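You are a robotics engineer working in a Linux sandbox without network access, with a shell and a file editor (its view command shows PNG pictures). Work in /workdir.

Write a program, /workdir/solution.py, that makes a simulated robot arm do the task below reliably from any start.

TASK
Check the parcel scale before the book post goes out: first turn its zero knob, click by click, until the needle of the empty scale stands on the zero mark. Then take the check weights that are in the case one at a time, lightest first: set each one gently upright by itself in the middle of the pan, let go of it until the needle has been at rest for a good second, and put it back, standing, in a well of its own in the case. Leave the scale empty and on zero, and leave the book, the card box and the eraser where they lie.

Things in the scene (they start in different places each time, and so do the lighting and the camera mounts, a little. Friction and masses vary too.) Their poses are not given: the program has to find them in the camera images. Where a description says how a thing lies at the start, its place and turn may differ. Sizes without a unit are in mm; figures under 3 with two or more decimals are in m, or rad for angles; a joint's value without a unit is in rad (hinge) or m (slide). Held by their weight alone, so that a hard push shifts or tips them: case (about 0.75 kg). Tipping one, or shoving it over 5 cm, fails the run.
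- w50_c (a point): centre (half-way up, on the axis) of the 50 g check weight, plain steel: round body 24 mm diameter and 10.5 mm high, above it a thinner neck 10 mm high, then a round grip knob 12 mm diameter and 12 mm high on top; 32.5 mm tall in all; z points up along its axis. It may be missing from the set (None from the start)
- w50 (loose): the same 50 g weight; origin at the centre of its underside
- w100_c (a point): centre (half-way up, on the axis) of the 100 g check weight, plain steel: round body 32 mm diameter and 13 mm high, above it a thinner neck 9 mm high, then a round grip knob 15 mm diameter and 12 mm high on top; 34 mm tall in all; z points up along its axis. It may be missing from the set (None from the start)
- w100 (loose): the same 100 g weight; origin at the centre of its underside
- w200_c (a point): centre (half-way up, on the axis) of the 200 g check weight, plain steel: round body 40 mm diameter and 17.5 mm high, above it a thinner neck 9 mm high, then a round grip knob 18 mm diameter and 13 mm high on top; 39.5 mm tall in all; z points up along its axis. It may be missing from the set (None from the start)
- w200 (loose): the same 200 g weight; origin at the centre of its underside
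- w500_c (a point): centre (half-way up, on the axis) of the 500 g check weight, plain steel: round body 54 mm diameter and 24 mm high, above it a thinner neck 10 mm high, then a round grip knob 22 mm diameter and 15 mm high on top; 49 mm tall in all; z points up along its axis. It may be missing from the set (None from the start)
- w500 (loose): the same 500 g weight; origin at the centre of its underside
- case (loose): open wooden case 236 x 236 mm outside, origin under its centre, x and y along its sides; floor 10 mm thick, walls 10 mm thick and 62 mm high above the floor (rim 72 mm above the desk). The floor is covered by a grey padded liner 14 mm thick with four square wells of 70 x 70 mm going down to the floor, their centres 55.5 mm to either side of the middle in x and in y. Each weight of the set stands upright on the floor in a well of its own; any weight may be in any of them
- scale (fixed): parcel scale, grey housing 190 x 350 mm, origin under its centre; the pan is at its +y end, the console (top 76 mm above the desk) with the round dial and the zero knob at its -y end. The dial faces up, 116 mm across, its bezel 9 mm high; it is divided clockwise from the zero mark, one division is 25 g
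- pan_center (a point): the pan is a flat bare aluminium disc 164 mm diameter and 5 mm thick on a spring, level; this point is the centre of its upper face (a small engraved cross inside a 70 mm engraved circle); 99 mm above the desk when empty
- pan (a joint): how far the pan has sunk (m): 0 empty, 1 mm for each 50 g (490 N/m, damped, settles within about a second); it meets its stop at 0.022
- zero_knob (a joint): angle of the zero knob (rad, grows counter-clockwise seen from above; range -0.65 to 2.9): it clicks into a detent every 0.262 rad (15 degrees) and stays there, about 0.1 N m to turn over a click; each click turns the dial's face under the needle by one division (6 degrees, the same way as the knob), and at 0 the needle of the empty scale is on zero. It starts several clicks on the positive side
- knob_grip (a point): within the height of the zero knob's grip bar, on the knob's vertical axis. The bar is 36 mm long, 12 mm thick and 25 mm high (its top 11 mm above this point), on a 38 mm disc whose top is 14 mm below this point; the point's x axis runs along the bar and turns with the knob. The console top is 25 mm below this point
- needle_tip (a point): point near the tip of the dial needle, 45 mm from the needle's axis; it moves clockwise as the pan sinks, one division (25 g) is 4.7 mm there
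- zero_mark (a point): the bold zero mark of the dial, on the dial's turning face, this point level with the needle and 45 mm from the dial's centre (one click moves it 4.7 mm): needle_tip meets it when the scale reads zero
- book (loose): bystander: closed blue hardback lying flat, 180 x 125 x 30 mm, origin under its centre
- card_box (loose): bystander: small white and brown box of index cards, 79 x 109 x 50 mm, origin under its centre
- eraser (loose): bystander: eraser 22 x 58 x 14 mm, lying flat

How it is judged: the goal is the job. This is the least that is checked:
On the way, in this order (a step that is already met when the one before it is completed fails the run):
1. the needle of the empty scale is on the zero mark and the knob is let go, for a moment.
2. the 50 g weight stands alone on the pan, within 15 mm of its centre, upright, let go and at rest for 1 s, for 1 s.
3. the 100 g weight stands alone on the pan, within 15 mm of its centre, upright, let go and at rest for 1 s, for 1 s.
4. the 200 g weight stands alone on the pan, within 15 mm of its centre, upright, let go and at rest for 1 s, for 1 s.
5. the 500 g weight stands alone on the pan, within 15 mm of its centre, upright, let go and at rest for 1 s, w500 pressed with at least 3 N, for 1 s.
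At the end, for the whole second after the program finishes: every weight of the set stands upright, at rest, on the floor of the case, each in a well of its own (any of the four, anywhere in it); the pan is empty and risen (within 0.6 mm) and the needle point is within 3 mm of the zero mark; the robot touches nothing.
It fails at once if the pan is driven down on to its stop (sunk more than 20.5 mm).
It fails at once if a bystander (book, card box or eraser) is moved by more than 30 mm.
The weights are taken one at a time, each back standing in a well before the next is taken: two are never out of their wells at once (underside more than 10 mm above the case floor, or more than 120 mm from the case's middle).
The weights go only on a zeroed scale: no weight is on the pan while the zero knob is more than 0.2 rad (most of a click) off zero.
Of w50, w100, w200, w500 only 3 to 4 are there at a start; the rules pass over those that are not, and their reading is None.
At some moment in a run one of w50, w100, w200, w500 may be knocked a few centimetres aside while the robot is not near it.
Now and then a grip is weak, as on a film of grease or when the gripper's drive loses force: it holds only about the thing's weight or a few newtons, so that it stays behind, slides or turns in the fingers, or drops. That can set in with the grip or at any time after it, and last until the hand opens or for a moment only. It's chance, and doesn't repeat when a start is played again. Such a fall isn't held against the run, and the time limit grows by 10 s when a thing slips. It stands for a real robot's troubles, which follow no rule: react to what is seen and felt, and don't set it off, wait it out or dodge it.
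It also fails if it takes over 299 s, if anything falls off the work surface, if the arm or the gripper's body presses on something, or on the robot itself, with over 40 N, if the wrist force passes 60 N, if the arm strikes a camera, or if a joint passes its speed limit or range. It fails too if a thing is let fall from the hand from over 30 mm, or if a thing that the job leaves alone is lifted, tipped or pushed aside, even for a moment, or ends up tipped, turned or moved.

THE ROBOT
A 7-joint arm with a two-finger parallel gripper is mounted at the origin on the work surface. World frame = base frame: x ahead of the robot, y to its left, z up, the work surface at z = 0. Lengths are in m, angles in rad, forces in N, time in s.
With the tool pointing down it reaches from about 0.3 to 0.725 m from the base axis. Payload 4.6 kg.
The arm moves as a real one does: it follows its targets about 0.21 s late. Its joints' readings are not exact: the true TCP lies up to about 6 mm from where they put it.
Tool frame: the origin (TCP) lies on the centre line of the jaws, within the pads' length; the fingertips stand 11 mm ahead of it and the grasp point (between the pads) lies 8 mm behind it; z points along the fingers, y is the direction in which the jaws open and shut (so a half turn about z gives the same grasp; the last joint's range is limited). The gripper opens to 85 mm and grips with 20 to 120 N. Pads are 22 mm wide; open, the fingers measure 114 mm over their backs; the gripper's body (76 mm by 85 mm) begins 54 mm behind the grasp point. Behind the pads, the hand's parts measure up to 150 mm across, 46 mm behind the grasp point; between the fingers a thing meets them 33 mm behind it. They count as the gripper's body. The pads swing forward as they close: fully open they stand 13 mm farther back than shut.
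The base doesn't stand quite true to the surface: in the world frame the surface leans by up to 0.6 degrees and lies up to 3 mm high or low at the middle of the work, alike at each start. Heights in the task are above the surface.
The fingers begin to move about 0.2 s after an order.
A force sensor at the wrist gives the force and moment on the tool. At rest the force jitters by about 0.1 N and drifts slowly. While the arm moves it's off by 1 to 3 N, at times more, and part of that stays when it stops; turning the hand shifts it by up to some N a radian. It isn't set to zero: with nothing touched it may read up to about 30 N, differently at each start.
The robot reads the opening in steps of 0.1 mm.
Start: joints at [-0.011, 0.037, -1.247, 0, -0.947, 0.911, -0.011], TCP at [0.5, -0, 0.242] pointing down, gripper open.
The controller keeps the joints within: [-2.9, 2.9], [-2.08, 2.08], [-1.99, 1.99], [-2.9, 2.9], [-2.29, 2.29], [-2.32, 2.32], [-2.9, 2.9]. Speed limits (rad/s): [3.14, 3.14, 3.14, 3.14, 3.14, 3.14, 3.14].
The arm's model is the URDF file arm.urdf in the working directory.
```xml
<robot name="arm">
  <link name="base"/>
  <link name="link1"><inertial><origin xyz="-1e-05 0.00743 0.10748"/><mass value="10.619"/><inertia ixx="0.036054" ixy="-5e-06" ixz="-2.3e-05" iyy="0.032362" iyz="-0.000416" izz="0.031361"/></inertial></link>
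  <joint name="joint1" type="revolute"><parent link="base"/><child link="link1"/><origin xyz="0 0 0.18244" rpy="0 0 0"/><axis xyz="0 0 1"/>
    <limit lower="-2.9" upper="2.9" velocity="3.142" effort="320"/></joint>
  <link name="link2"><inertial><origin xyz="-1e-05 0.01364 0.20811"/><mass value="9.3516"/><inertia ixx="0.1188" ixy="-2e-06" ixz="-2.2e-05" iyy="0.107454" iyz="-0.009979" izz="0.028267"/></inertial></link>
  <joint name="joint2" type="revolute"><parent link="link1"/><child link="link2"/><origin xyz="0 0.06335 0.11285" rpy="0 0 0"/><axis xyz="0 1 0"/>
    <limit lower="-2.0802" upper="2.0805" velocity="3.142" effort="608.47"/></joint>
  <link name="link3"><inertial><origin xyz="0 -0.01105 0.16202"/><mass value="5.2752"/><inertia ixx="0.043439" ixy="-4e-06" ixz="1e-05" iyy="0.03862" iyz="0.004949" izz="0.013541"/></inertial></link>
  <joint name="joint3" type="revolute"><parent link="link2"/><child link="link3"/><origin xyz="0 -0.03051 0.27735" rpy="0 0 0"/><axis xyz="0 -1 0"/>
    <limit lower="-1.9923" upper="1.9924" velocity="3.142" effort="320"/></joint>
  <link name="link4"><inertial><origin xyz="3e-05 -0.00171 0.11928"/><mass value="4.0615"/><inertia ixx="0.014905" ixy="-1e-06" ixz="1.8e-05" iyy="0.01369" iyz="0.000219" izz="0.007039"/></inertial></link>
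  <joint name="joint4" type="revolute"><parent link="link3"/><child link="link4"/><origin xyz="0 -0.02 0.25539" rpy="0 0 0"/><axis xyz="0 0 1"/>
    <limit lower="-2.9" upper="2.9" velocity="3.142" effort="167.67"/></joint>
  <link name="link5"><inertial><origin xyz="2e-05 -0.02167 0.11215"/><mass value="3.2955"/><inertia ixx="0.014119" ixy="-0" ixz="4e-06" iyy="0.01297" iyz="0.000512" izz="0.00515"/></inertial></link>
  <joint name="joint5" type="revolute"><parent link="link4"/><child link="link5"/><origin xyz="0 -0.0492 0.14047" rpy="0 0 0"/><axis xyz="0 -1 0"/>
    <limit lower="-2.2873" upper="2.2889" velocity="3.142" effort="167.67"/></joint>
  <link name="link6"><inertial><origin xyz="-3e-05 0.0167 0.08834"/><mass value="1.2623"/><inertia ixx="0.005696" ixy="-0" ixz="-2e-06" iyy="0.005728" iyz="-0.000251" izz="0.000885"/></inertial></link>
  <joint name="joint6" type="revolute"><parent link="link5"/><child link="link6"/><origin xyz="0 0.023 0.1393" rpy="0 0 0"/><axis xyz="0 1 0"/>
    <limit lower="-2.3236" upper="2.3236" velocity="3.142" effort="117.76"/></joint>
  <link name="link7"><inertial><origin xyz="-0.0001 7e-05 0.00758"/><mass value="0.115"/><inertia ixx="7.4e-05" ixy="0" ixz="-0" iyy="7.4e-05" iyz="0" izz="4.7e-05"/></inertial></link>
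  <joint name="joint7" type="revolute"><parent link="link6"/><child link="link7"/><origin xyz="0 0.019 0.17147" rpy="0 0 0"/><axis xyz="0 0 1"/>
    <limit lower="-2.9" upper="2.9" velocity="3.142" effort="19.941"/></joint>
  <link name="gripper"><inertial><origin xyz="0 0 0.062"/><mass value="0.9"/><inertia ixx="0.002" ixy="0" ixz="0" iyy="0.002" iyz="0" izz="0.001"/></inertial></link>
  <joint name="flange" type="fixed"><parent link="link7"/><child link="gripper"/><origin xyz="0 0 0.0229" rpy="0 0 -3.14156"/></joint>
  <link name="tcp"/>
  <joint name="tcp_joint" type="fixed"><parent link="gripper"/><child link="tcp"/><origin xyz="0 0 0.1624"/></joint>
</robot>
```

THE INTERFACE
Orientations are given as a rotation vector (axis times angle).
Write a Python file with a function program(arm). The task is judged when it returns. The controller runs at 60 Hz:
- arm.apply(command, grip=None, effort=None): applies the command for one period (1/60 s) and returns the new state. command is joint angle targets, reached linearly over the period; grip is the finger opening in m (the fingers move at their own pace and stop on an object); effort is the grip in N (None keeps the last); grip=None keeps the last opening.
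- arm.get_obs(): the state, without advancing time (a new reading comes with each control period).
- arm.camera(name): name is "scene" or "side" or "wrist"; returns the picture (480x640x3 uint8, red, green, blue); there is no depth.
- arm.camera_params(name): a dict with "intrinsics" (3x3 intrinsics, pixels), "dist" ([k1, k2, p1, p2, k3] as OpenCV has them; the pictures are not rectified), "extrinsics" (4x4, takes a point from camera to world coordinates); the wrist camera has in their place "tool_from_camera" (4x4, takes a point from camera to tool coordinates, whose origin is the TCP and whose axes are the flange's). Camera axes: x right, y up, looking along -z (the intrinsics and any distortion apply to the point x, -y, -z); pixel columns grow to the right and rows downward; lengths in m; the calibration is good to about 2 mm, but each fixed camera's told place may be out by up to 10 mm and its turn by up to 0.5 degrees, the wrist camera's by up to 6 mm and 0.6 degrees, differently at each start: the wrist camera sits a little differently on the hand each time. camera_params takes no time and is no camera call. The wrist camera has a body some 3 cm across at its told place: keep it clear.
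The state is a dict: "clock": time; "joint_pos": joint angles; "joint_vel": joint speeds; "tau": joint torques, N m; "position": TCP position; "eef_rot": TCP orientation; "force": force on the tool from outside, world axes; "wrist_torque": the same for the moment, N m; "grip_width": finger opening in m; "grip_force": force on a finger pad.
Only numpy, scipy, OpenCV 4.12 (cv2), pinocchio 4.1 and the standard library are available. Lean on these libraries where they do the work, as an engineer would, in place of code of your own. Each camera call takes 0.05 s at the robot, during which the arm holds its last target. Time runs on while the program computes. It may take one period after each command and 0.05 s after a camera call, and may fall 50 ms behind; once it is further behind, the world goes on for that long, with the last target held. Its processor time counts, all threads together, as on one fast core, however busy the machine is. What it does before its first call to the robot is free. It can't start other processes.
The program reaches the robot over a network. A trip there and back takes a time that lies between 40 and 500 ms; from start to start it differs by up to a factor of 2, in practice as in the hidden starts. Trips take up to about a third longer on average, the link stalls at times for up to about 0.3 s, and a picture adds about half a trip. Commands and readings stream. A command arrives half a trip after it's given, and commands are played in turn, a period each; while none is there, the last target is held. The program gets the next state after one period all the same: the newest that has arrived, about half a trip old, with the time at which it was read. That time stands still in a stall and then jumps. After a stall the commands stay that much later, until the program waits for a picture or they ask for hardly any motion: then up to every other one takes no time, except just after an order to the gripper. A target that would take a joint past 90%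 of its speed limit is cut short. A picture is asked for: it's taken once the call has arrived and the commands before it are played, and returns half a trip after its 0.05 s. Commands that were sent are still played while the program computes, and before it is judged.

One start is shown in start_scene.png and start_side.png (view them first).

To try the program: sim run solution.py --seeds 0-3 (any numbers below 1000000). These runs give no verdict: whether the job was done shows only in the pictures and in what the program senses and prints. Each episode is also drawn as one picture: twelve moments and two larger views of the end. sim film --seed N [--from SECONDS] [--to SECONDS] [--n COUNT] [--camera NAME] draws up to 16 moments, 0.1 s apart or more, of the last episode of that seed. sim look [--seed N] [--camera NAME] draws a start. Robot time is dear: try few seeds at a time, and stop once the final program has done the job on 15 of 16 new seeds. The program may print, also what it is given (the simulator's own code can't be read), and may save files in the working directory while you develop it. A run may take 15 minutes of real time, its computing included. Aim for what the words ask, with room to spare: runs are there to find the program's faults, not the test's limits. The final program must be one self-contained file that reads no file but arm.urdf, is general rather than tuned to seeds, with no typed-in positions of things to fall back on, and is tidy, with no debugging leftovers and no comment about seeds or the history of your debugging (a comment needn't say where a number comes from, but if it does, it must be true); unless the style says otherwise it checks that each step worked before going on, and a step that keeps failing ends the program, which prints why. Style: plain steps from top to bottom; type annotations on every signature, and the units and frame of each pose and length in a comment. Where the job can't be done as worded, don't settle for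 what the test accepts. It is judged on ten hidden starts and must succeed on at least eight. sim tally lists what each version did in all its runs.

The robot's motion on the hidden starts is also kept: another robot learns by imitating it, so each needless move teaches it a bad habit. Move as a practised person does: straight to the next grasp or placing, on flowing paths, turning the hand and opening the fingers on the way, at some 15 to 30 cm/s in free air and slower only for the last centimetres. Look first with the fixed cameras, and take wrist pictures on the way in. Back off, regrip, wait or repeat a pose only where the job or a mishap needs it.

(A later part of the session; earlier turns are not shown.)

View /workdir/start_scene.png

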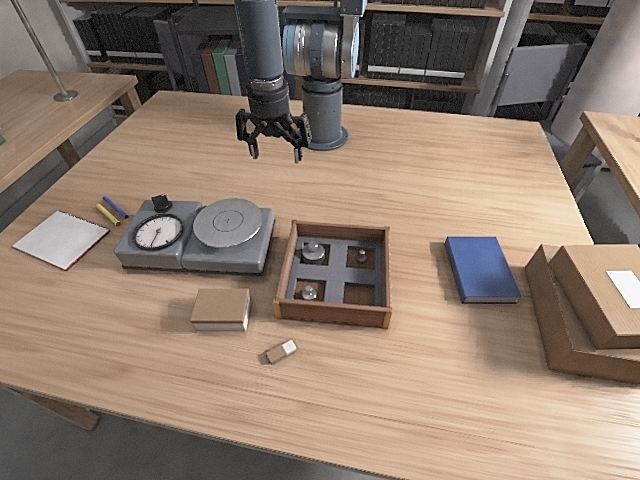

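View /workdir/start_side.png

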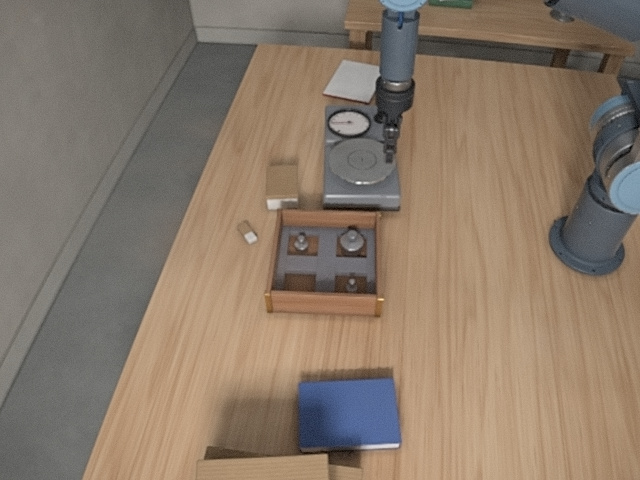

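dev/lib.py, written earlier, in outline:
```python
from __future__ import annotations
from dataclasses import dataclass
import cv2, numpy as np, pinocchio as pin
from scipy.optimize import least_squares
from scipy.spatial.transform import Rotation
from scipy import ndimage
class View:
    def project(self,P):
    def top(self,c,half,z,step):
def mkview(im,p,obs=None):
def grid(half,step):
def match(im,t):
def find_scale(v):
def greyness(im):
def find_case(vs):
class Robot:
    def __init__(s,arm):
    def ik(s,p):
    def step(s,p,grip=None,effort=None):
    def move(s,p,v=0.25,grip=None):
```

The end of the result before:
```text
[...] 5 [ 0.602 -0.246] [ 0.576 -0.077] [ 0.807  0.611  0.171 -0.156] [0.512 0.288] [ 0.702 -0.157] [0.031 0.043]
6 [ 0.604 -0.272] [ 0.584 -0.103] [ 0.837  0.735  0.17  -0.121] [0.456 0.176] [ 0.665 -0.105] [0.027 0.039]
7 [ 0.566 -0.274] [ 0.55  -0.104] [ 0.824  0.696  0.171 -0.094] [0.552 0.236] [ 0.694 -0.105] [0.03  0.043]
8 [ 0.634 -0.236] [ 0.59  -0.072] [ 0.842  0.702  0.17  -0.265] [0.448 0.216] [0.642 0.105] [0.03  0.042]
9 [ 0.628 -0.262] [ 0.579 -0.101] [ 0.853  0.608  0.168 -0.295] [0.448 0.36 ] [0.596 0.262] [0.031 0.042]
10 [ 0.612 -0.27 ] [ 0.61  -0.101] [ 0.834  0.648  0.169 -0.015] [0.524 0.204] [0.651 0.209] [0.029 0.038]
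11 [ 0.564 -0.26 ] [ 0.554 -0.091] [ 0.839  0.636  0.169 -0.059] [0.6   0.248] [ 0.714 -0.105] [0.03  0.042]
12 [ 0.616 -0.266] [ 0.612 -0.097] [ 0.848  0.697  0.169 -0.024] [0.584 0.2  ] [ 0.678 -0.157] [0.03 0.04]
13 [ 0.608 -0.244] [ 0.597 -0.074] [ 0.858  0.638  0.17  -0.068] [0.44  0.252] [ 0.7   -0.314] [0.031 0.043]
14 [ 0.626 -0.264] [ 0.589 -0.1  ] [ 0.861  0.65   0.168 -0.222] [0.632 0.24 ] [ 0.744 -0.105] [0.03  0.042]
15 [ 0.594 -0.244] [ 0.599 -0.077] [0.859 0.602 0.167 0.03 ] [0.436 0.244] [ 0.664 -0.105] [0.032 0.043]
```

```bash
cd /workdir; cat dev/lib.py > dev/p1.py; cat >> dev/p1.py <<'E'
import pickle,time
def program(arm):
    r=Robot(arm); D={}
    def snap(n,c='wrist'):
        D[n]=(arm.camera(c),arm.camera_params(c),arm.get_obs()); return mkview(*D[n])
    vs=[snap(c,c) for c in ('scene','side')]; snap('w0')
    dial,pan,_,_=find_scale(vs[0]); _,cc,ca=find_case(vs)
    yaw=-(np.arctan2(*(pan-dial))+0.23); ex=np.array([np.cos(yaw),np.sin(yaw)]); ey=np.array([-ex[1],ex[0]])
    r.move([*(dial-0.045*ex),0.2,yaw],grip=0.045); r.wait(.5); snap('k1')
    r.move([*(dial-0.088*ex-0.01*ey),0.15,yaw]); r.wait(.5); snap('k2')
    r.move([*pan,0.16,yaw],grip=0.02); r.wait(.5); snap('pan')
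    r.move([*(cc+[0.0,0]),0.22,ca],grip=0.085); r.wait(.5); snap('c'); snap('side2','side')
    R=np.array([[np.cos(ca),-np.sin(ca)],[np.sin(ca),np.cos(ca)]])
    for i,w in enumerate([(1,1),(1,-1),(-1,-1),(-1,1)]):
        r.move([*(cc+R@w*0.0555),0.12,ca],grip=0.045); r.wait(.5); snap(f'w{i+1}')
    D['log']=r.log
    n=time.time_ns(); print('id',n); pickle.dump(D,open(f'dev/tmp_{n}.pkl','wb'))
E
cat > dev/run.sh <<'E'
#!/bin/bash
# run.sh prog seeds prefix
sim run $1 --seeds $2 > dev/o.txt 2>&1
awk -v p=$3 '/^seed/{s=$2;gsub(":","",s)} $1=="id"{system("mv dev/tmp_"$2".pkl dev/"p s".pkl")}' dev/o.txt
grep -v "^    id " dev/o.txt
E
chmod +x dev/run.sh; time dev/run.sh dev/p1.py 0-3 a
cat > dev/show.py <<'E'
import pickle,sys,cv2,numpy as np
def tile(W,n=3,out='dev/a.png'):
    W=list(W)
    while len(W)%n: W.append(W[0]*0)
    cv2.imwrite(out,np.vstack([np.hstack(W[i:i+n]) for i in range(0,len(W),n)])[...,::-1])
if __name__=='__main__':
    tile([pickle.load(open(f'dev/{f}.pkl','rb'))[k][0] for f in sys.argv[1].split(',') for k in sys.argv[2].split(',')])
E
python3 dev/show.py a0,a1 k1,k2,pan,c,w1,w2
```

View /workdir/dev/a.png

```text
seed 0: ran (14.95 s, 0.08 s of it while the program computed)
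  peaks (forces smoothed over 0.04 s; joint_speed as a share of its limit): {'wrist_N': 1.16, 'joint_speed': 0.36}
  printed:
seed 1: ran (14.97 s, 0.09 s of it while the program computed)
  peaks (forces smoothed over 0.04 s; joint_speed as a share of its limit): {'wrist_N': 1.12, 'joint_speed': 0.34}
  printed:
seed 2: ran (14.18 s, 0.07 s of it while the program computed)
  peaks (forces smoothed over 0.04 s; joint_speed as a share of its limit): {'wrist_N': 1.17, 'joint_speed': 0.36}
  printed:
seed 3: ran (14.75 s, 0.09 s of it while the program computed)
  peaks (forces smoothed over 0.04 s; joint_speed as a share of its limit): {'wrist_N': 1.11, 'joint_speed': 0.28}
  printed:
seed 0 drawn, picture: /workdir/pics/film_22_0.png
seed 1 drawn, picture: /workdir/pics/film_22_1.png
seed 2 drawn, picture: /workdir/pics/film_22_2.png
seed 3 drawn, picture: /workdir/pics/film_22_3.png
4 run

real	0m16.410s
user	0m0.045s
sys	0m0.015s
```

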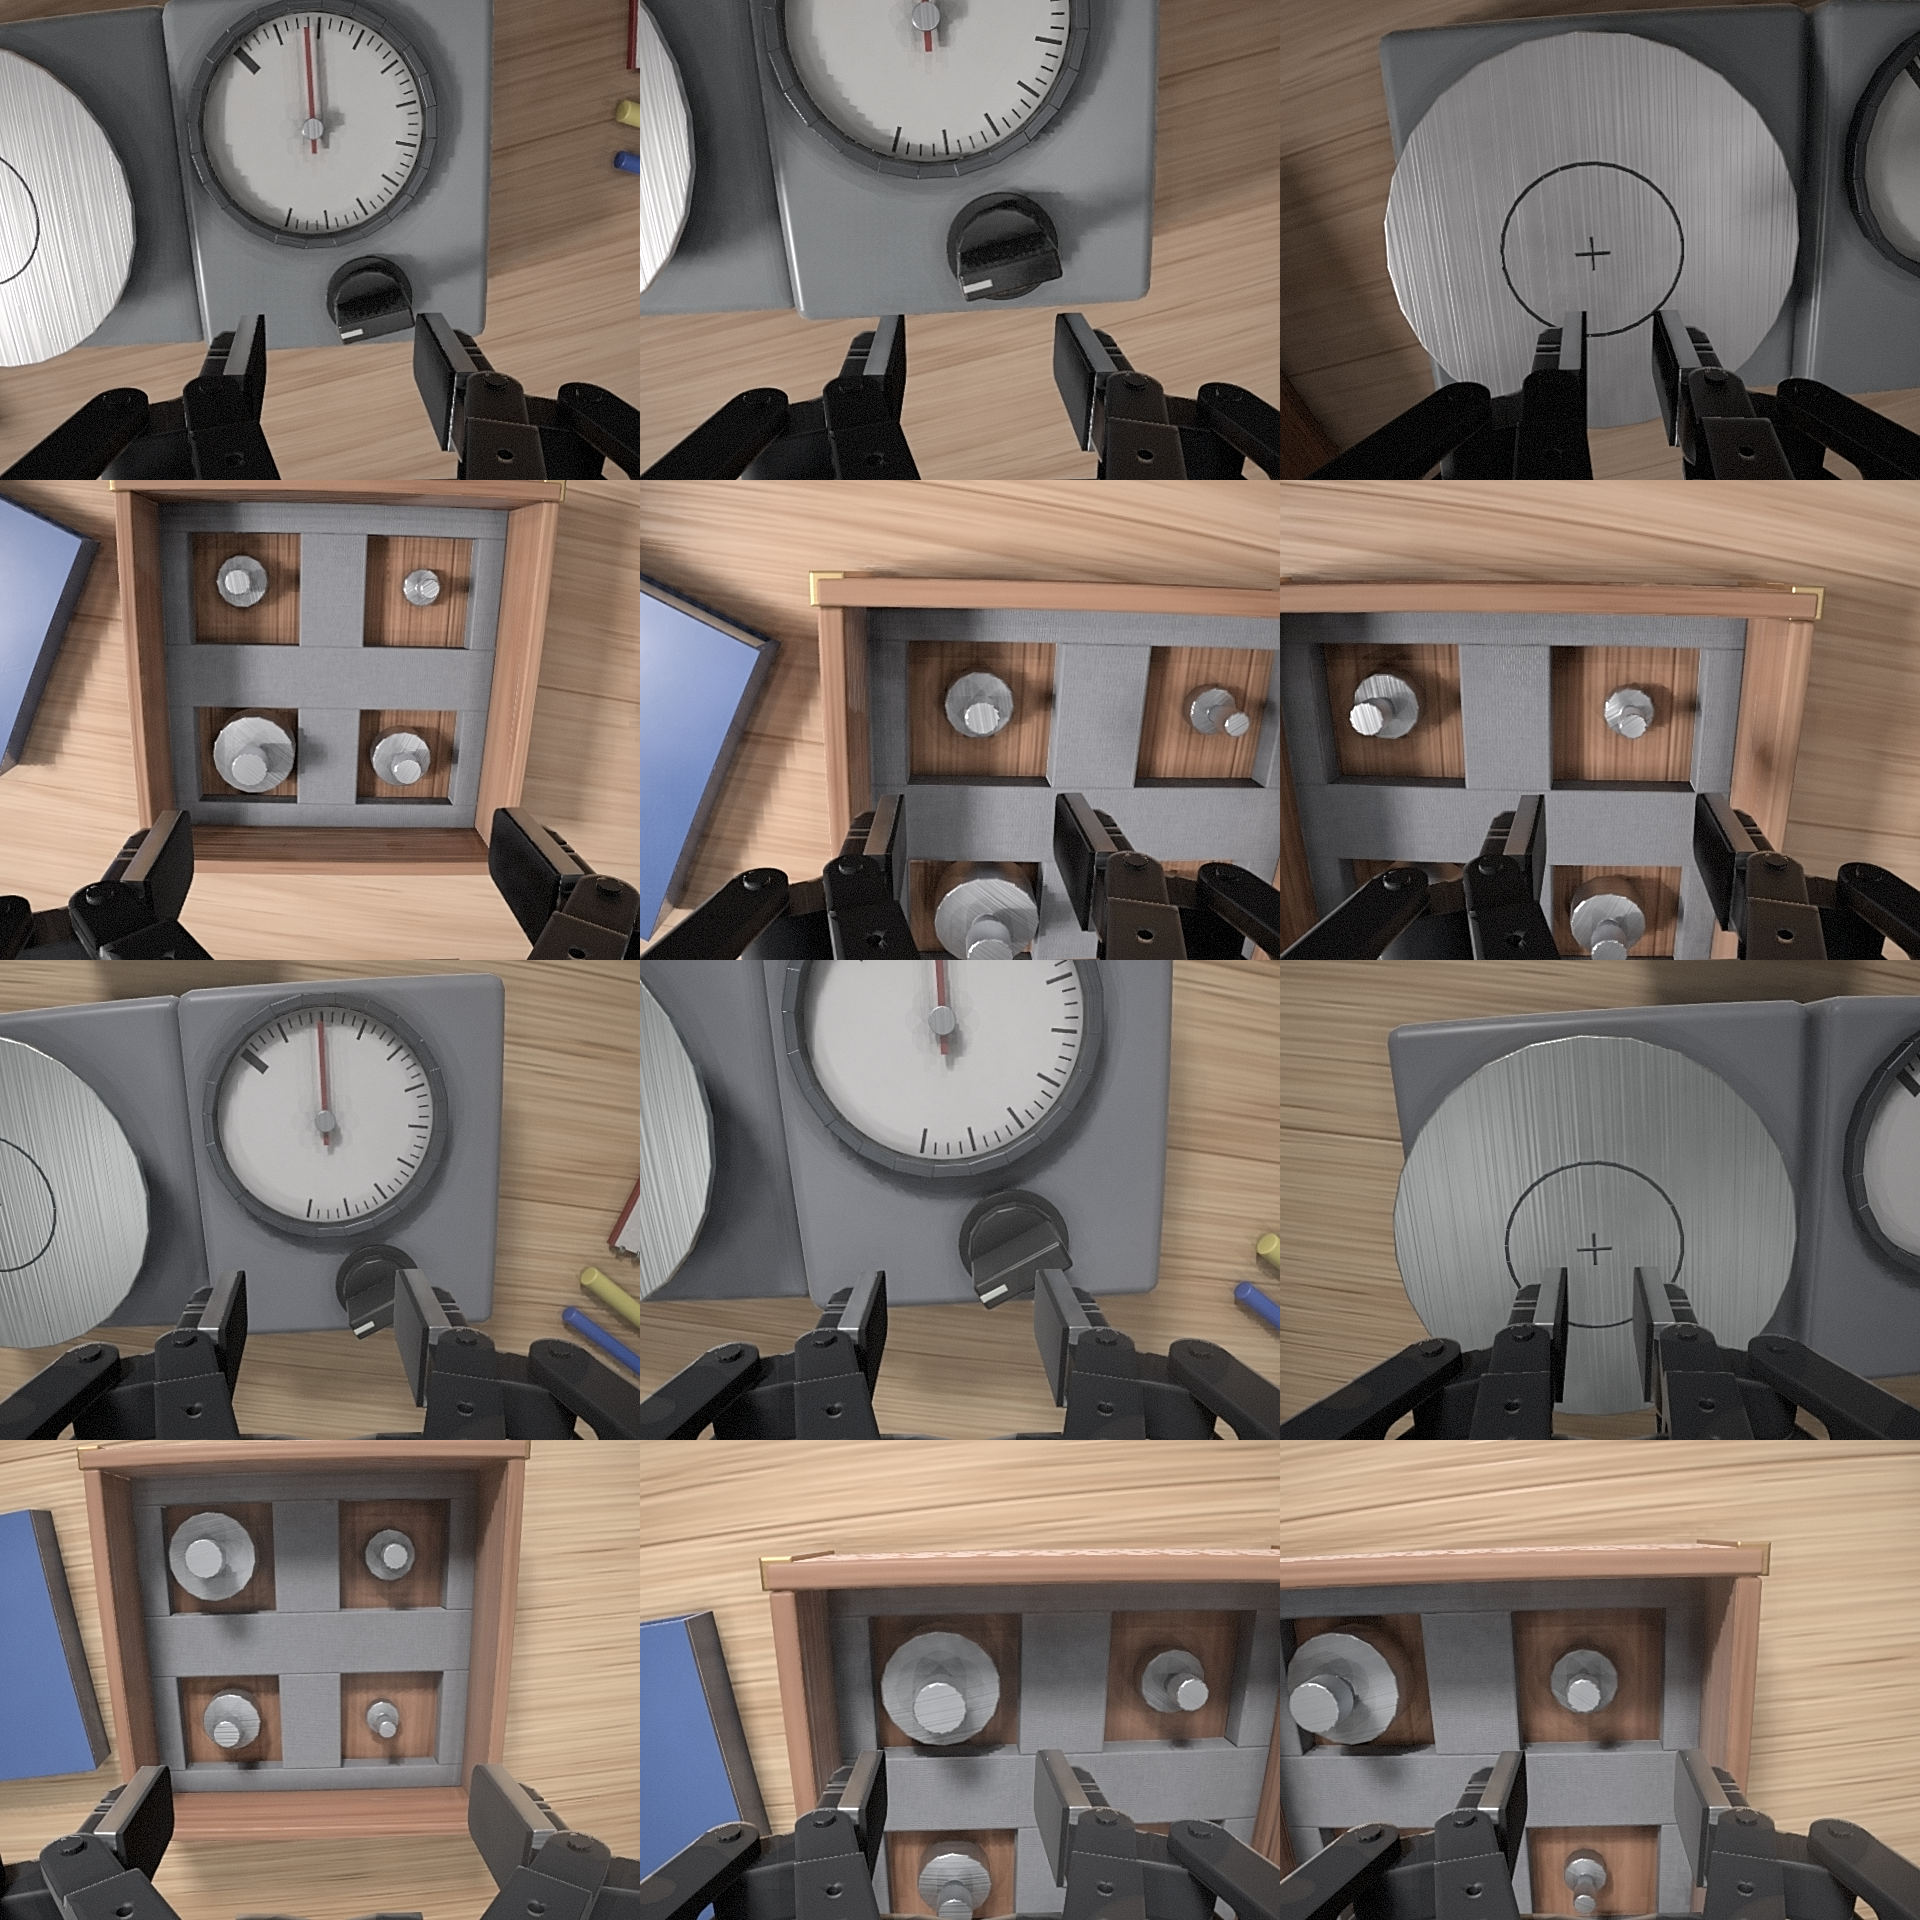

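```bash
cd /workdir; cat > dev/t3.py <<'E'
from lib import *
from show import tile
import pickle
W=[]
for s in (0,1,4,5):
    d=pickle.load(open(f'dev/s{s}.pkl','rb')); im=d['wrist'][0]
    im=((im/255.)**0.55*255).astype('u1')
    for x in (70,450):
        W.append(cv2.resize(im[290:480,x:x+150],None,fx=3.2,fy=3.2,interpolation=cv2.INTER_CUBIC))
tile(W,4)
d=pickle.load(open('dev/a0.pkl','rb'))
for p,o in d['log'][::12]: print(np.round(np.r_[o['clock'],p[:3]*1000,(o['position']-p[:3])*1000,o['force'],o['grip_width']*1000],2).tolist())
E
python3 dev/t3.py
```

View /workdir/dev/a.png

```text
[0.56, 499.82, 0.01, 242.05, 0.0, 0.0, 0.06, 7.61, 14.95, -25.21, 85.38]
[0.72, 500.59, -5.94, 241.13, -0.76, 5.95, 1.01, 7.75, 15.03, -25.31, 85.38]
[0.95, 504.16, -33.77, 236.82, -4.42, 32.01, 5.29, 7.53, 15.07, -25.42, 68.64]
[1.16, 510.77, -85.23, 228.86, -9.12, 68.0, 10.22, 7.71, 15.81, -25.23, 45.03]
[1.36, 519.02, -149.52, 218.91, -12.05, 94.83, 14.31, 7.56, 17.1, -25.97, 45.03]
[1.56, 526.82, -210.28, 209.51, -12.1, 99.68, 15.14, 7.03, 15.88, -25.11, 45.03]
[1.76, 532.26, -252.65, 202.95, -9.45, 79.87, 12.14, 7.74, 15.43, -26.15, 45.03]
[1.96, 534.52, -270.2, 200.23, -5.45, 44.31, 6.52, 8.61, 14.0, -25.6, 45.03]
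[2.16, 534.71, -271.71, 200.0, -1.6, 13.15, 1.62, 7.74, 14.77, -25.81, 45.03]
[2.36, 534.71, -271.71, 200.0, 0.07, 2.19, 0.33, 7.89, 15.08, -25.85, 45.03]
[2.56, 534.71, -271.71, 200.0, 0.21, 0.49, 0.16, 8.07, 15.1, -25.39, 45.03]
[2.93, 520.71, -271.04, 184.13, 14.07, -0.6, 15.9, 8.19, 15.11, -25.56, 45.03]
[3.13, 491.25, -269.62, 150.72, 35.84, -1.43, 41.29, 8.63, 14.9, -24.59, 45.03]
[3.33, 490.61, -269.59, 150.0, 11.83, -0.64, 13.86, 7.69, 14.83, -26.35, 45.03]
[3.53, 490.61, -269.59, 150.0, 1.6, 0.07, 2.34, 8.0, 15.45, -25.89, 45.03]
[3.9, 490.72, -269.41, 150.01, -0.03, -0.11, 0.12, 8.03, 14.82, -25.56, 45.03]
[4.1, 500.08, -254.0, 150.99, -9.43, -15.53, -0.94, 7.89, 15.01, -25.42, 45.03]
[4.29, 528.14, -207.8, 153.93, -32.84, -54.39, -3.58, 7.25, 14.44, -25.57, 21.74]
[4.5, 561.97, -152.08, 157.48, -45.61, -77.43, -4.8, 7.62, 14.42, -25.91, 19.97]
[4.7, 582.76, -117.83, 159.66, -35.18, -61.31, -3.66, 7.75, 14.34, -25.05, 19.97]
[4.89, 586.0, -112.5, 160.0, -13.08, -23.98, -1.39, 8.55, 15.66, -25.17, 19.97]
[5.1, 586.0, -112.5, 160.0, -2.11, -4.1, -0.27, 7.6, 15.41, -25.7, 19.97]
[5.3, 586.0, -112.5, 160.0, -0.33, -0.91, 0.0, 8.16, 15.08, -25.56, 19.97]
[5.66, 585.84, -111.61, 160.15, 0.14, -1.01, -0.14, 8.08, 14.97, -25.46, 19.97]
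[5.86, 583.81, -100.67, 161.99, 2.27, -11.35, -1.96, 8.07, 14.99, -25.54, 28.39]
[6.05, 578.44, -71.67, 166.87, 6.6, -34.33, -5.67, 7.94, 14.63, -25.32, 56.78]
[6.26, 569.68, -24.34, 174.84, 11.25, -59.54, -9.96, 7.34, 14.02, -25.22, 84.45]
[6.45, 558.5, 36.02, 185.0, 15.82, -82.32, -13.73, 7.83, 14.97, -25.57, 84.97]
[6.66, 546.51, 100.81, 195.9, 17.85, -90.61, -15.08, 9.21, 15.05, -25.4, 84.97]
[6.85, 535.48, 160.39, 205.93, 17.61, -90.36, -15.6, 8.79, 14.95, -24.46, 84.97]
[7.05, 526.97, 206.33, 213.66, 14.47, -74.7, -12.7, 7.64, 14.76, -24.64, 84.97]
[7.25, 521.9, 233.72, 218.27, 9.46, -49.95, -8.42, 7.14, 15.67, -26.1, 84.97]
[7.45, 520.11, 243.4, 219.9, 4.13, -23.5, -3.97, 7.33, 16.13, -25.37, 84.97]
[7.66, 520.0, 244.0, 220.0, 0.96, -5.77, -0.99, 7.43, 15.41, -25.34, 84.97]
[7.86, 520.0, 244.0, 220.0, 0.19, -1.14, -0.19, 7.8, 15.14, -25.07, 84.97]
[8.06, 520.0, 244.0, 220.0, 0.09, -0.36, -0.04, 7.78, 15.19, -25.43, 84.97]
[8.59, 525.37, 251.4, 208.35, -5.35, -7.44, 11.64, 7.6, 15.11, -25.2, 84.97]
[8.78, 547.16, 281.38, 161.13, -25.02, -33.91, 53.03, 7.93, 14.65, -24.38, 72.8]
[8.98, 564.5, 305.24, 123.55, -27.34, -38.04, 59.93, 7.47, 14.15, -24.44, 45.76]
[9.19, 566.13, 307.5, 120.0, -9.73, -13.28, 19.97, 8.08, 14.58, -26.1, 45.03]
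[9.38, 566.13, 307.5, 120.0, -2.39, -2.71, 3.21, 7.66, 15.36, -25.76, 45.03]
[9.58, 566.13, 307.5, 120.0, -0.28, -0.5, 0.88, 7.45, 15.06, -25.25, 45.03]
[9.95, 568.9, 290.01, 120.0, -2.74, 17.4, 0.13, 7.48, 14.8, -25.01, 45.03]
[10.13, 578.62, 228.65, 120.0, -11.44, 72.61, 0.01, 7.86, 16.64, -26.11, 45.03]
[10.35, 583.47, 198.02, 120.0, -8.05, 56.28, 0.23, 7.6, 14.12, -25.85, 45.03]
[10.55, 583.5, 197.87, 120.0, -1.39, 13.79, 0.3, 8.0, 14.27, -24.89, 45.03]
[10.74, 583.5, 197.87, 120.0, -0.2, 2.47, 0.06, 7.59, 14.96, -25.14, 45.03]
[11.11, 582.33, 197.68, 120.0, 1.12, 0.46, -0.02, 7.31, 15.29, -25.57, 45.03]
[11.31, 542.4, 191.36, 120.0, 40.24, 6.35, -0.1, 7.83, 15.27, -25.49, 45.03]
[11.51, 484.45, 182.18, 120.0, 75.53, 11.2, 0.17, 8.7, 15.31, -26.41, 45.03]
[11.71, 473.87, 180.5, 120.0, 35.3, 5.26, 1.77, 6.83, 14.73, -24.97, 45.03]
[11.91, 473.87, 180.5, 120.0, 6.86, 0.65, 0.9, 7.53, 15.09, -25.06, 45.03]
[12.11, 473.87, 180.5, 120.0, 1.24, -0.14, 0.1, 7.66, 15.17, -25.21, 45.03]
[12.46, 472.19, 191.08, 120.0, 1.78, -10.65, -0.03, 7.32, 15.47, -25.38, 45.03]
[12.68, 463.01, 249.04, 120.0, 9.72, -63.24, -0.24, 7.35, 13.86, -25.56, 45.03]
[12.88, 456.69, 288.96, 120.0, 11.41, -63.77, 0.06, 7.18, 14.97, -25.31, 45.03]
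[13.07, 456.5, 290.13, 120.0, 4.38, -18.69, 0.02, 7.81, 16.68, -25.23, 45.03]
[13.28, 456.5, 290.13, 120.0, 0.69, -2.53, -0.04, 7.27, 15.19, -25.88, 45.03]
```

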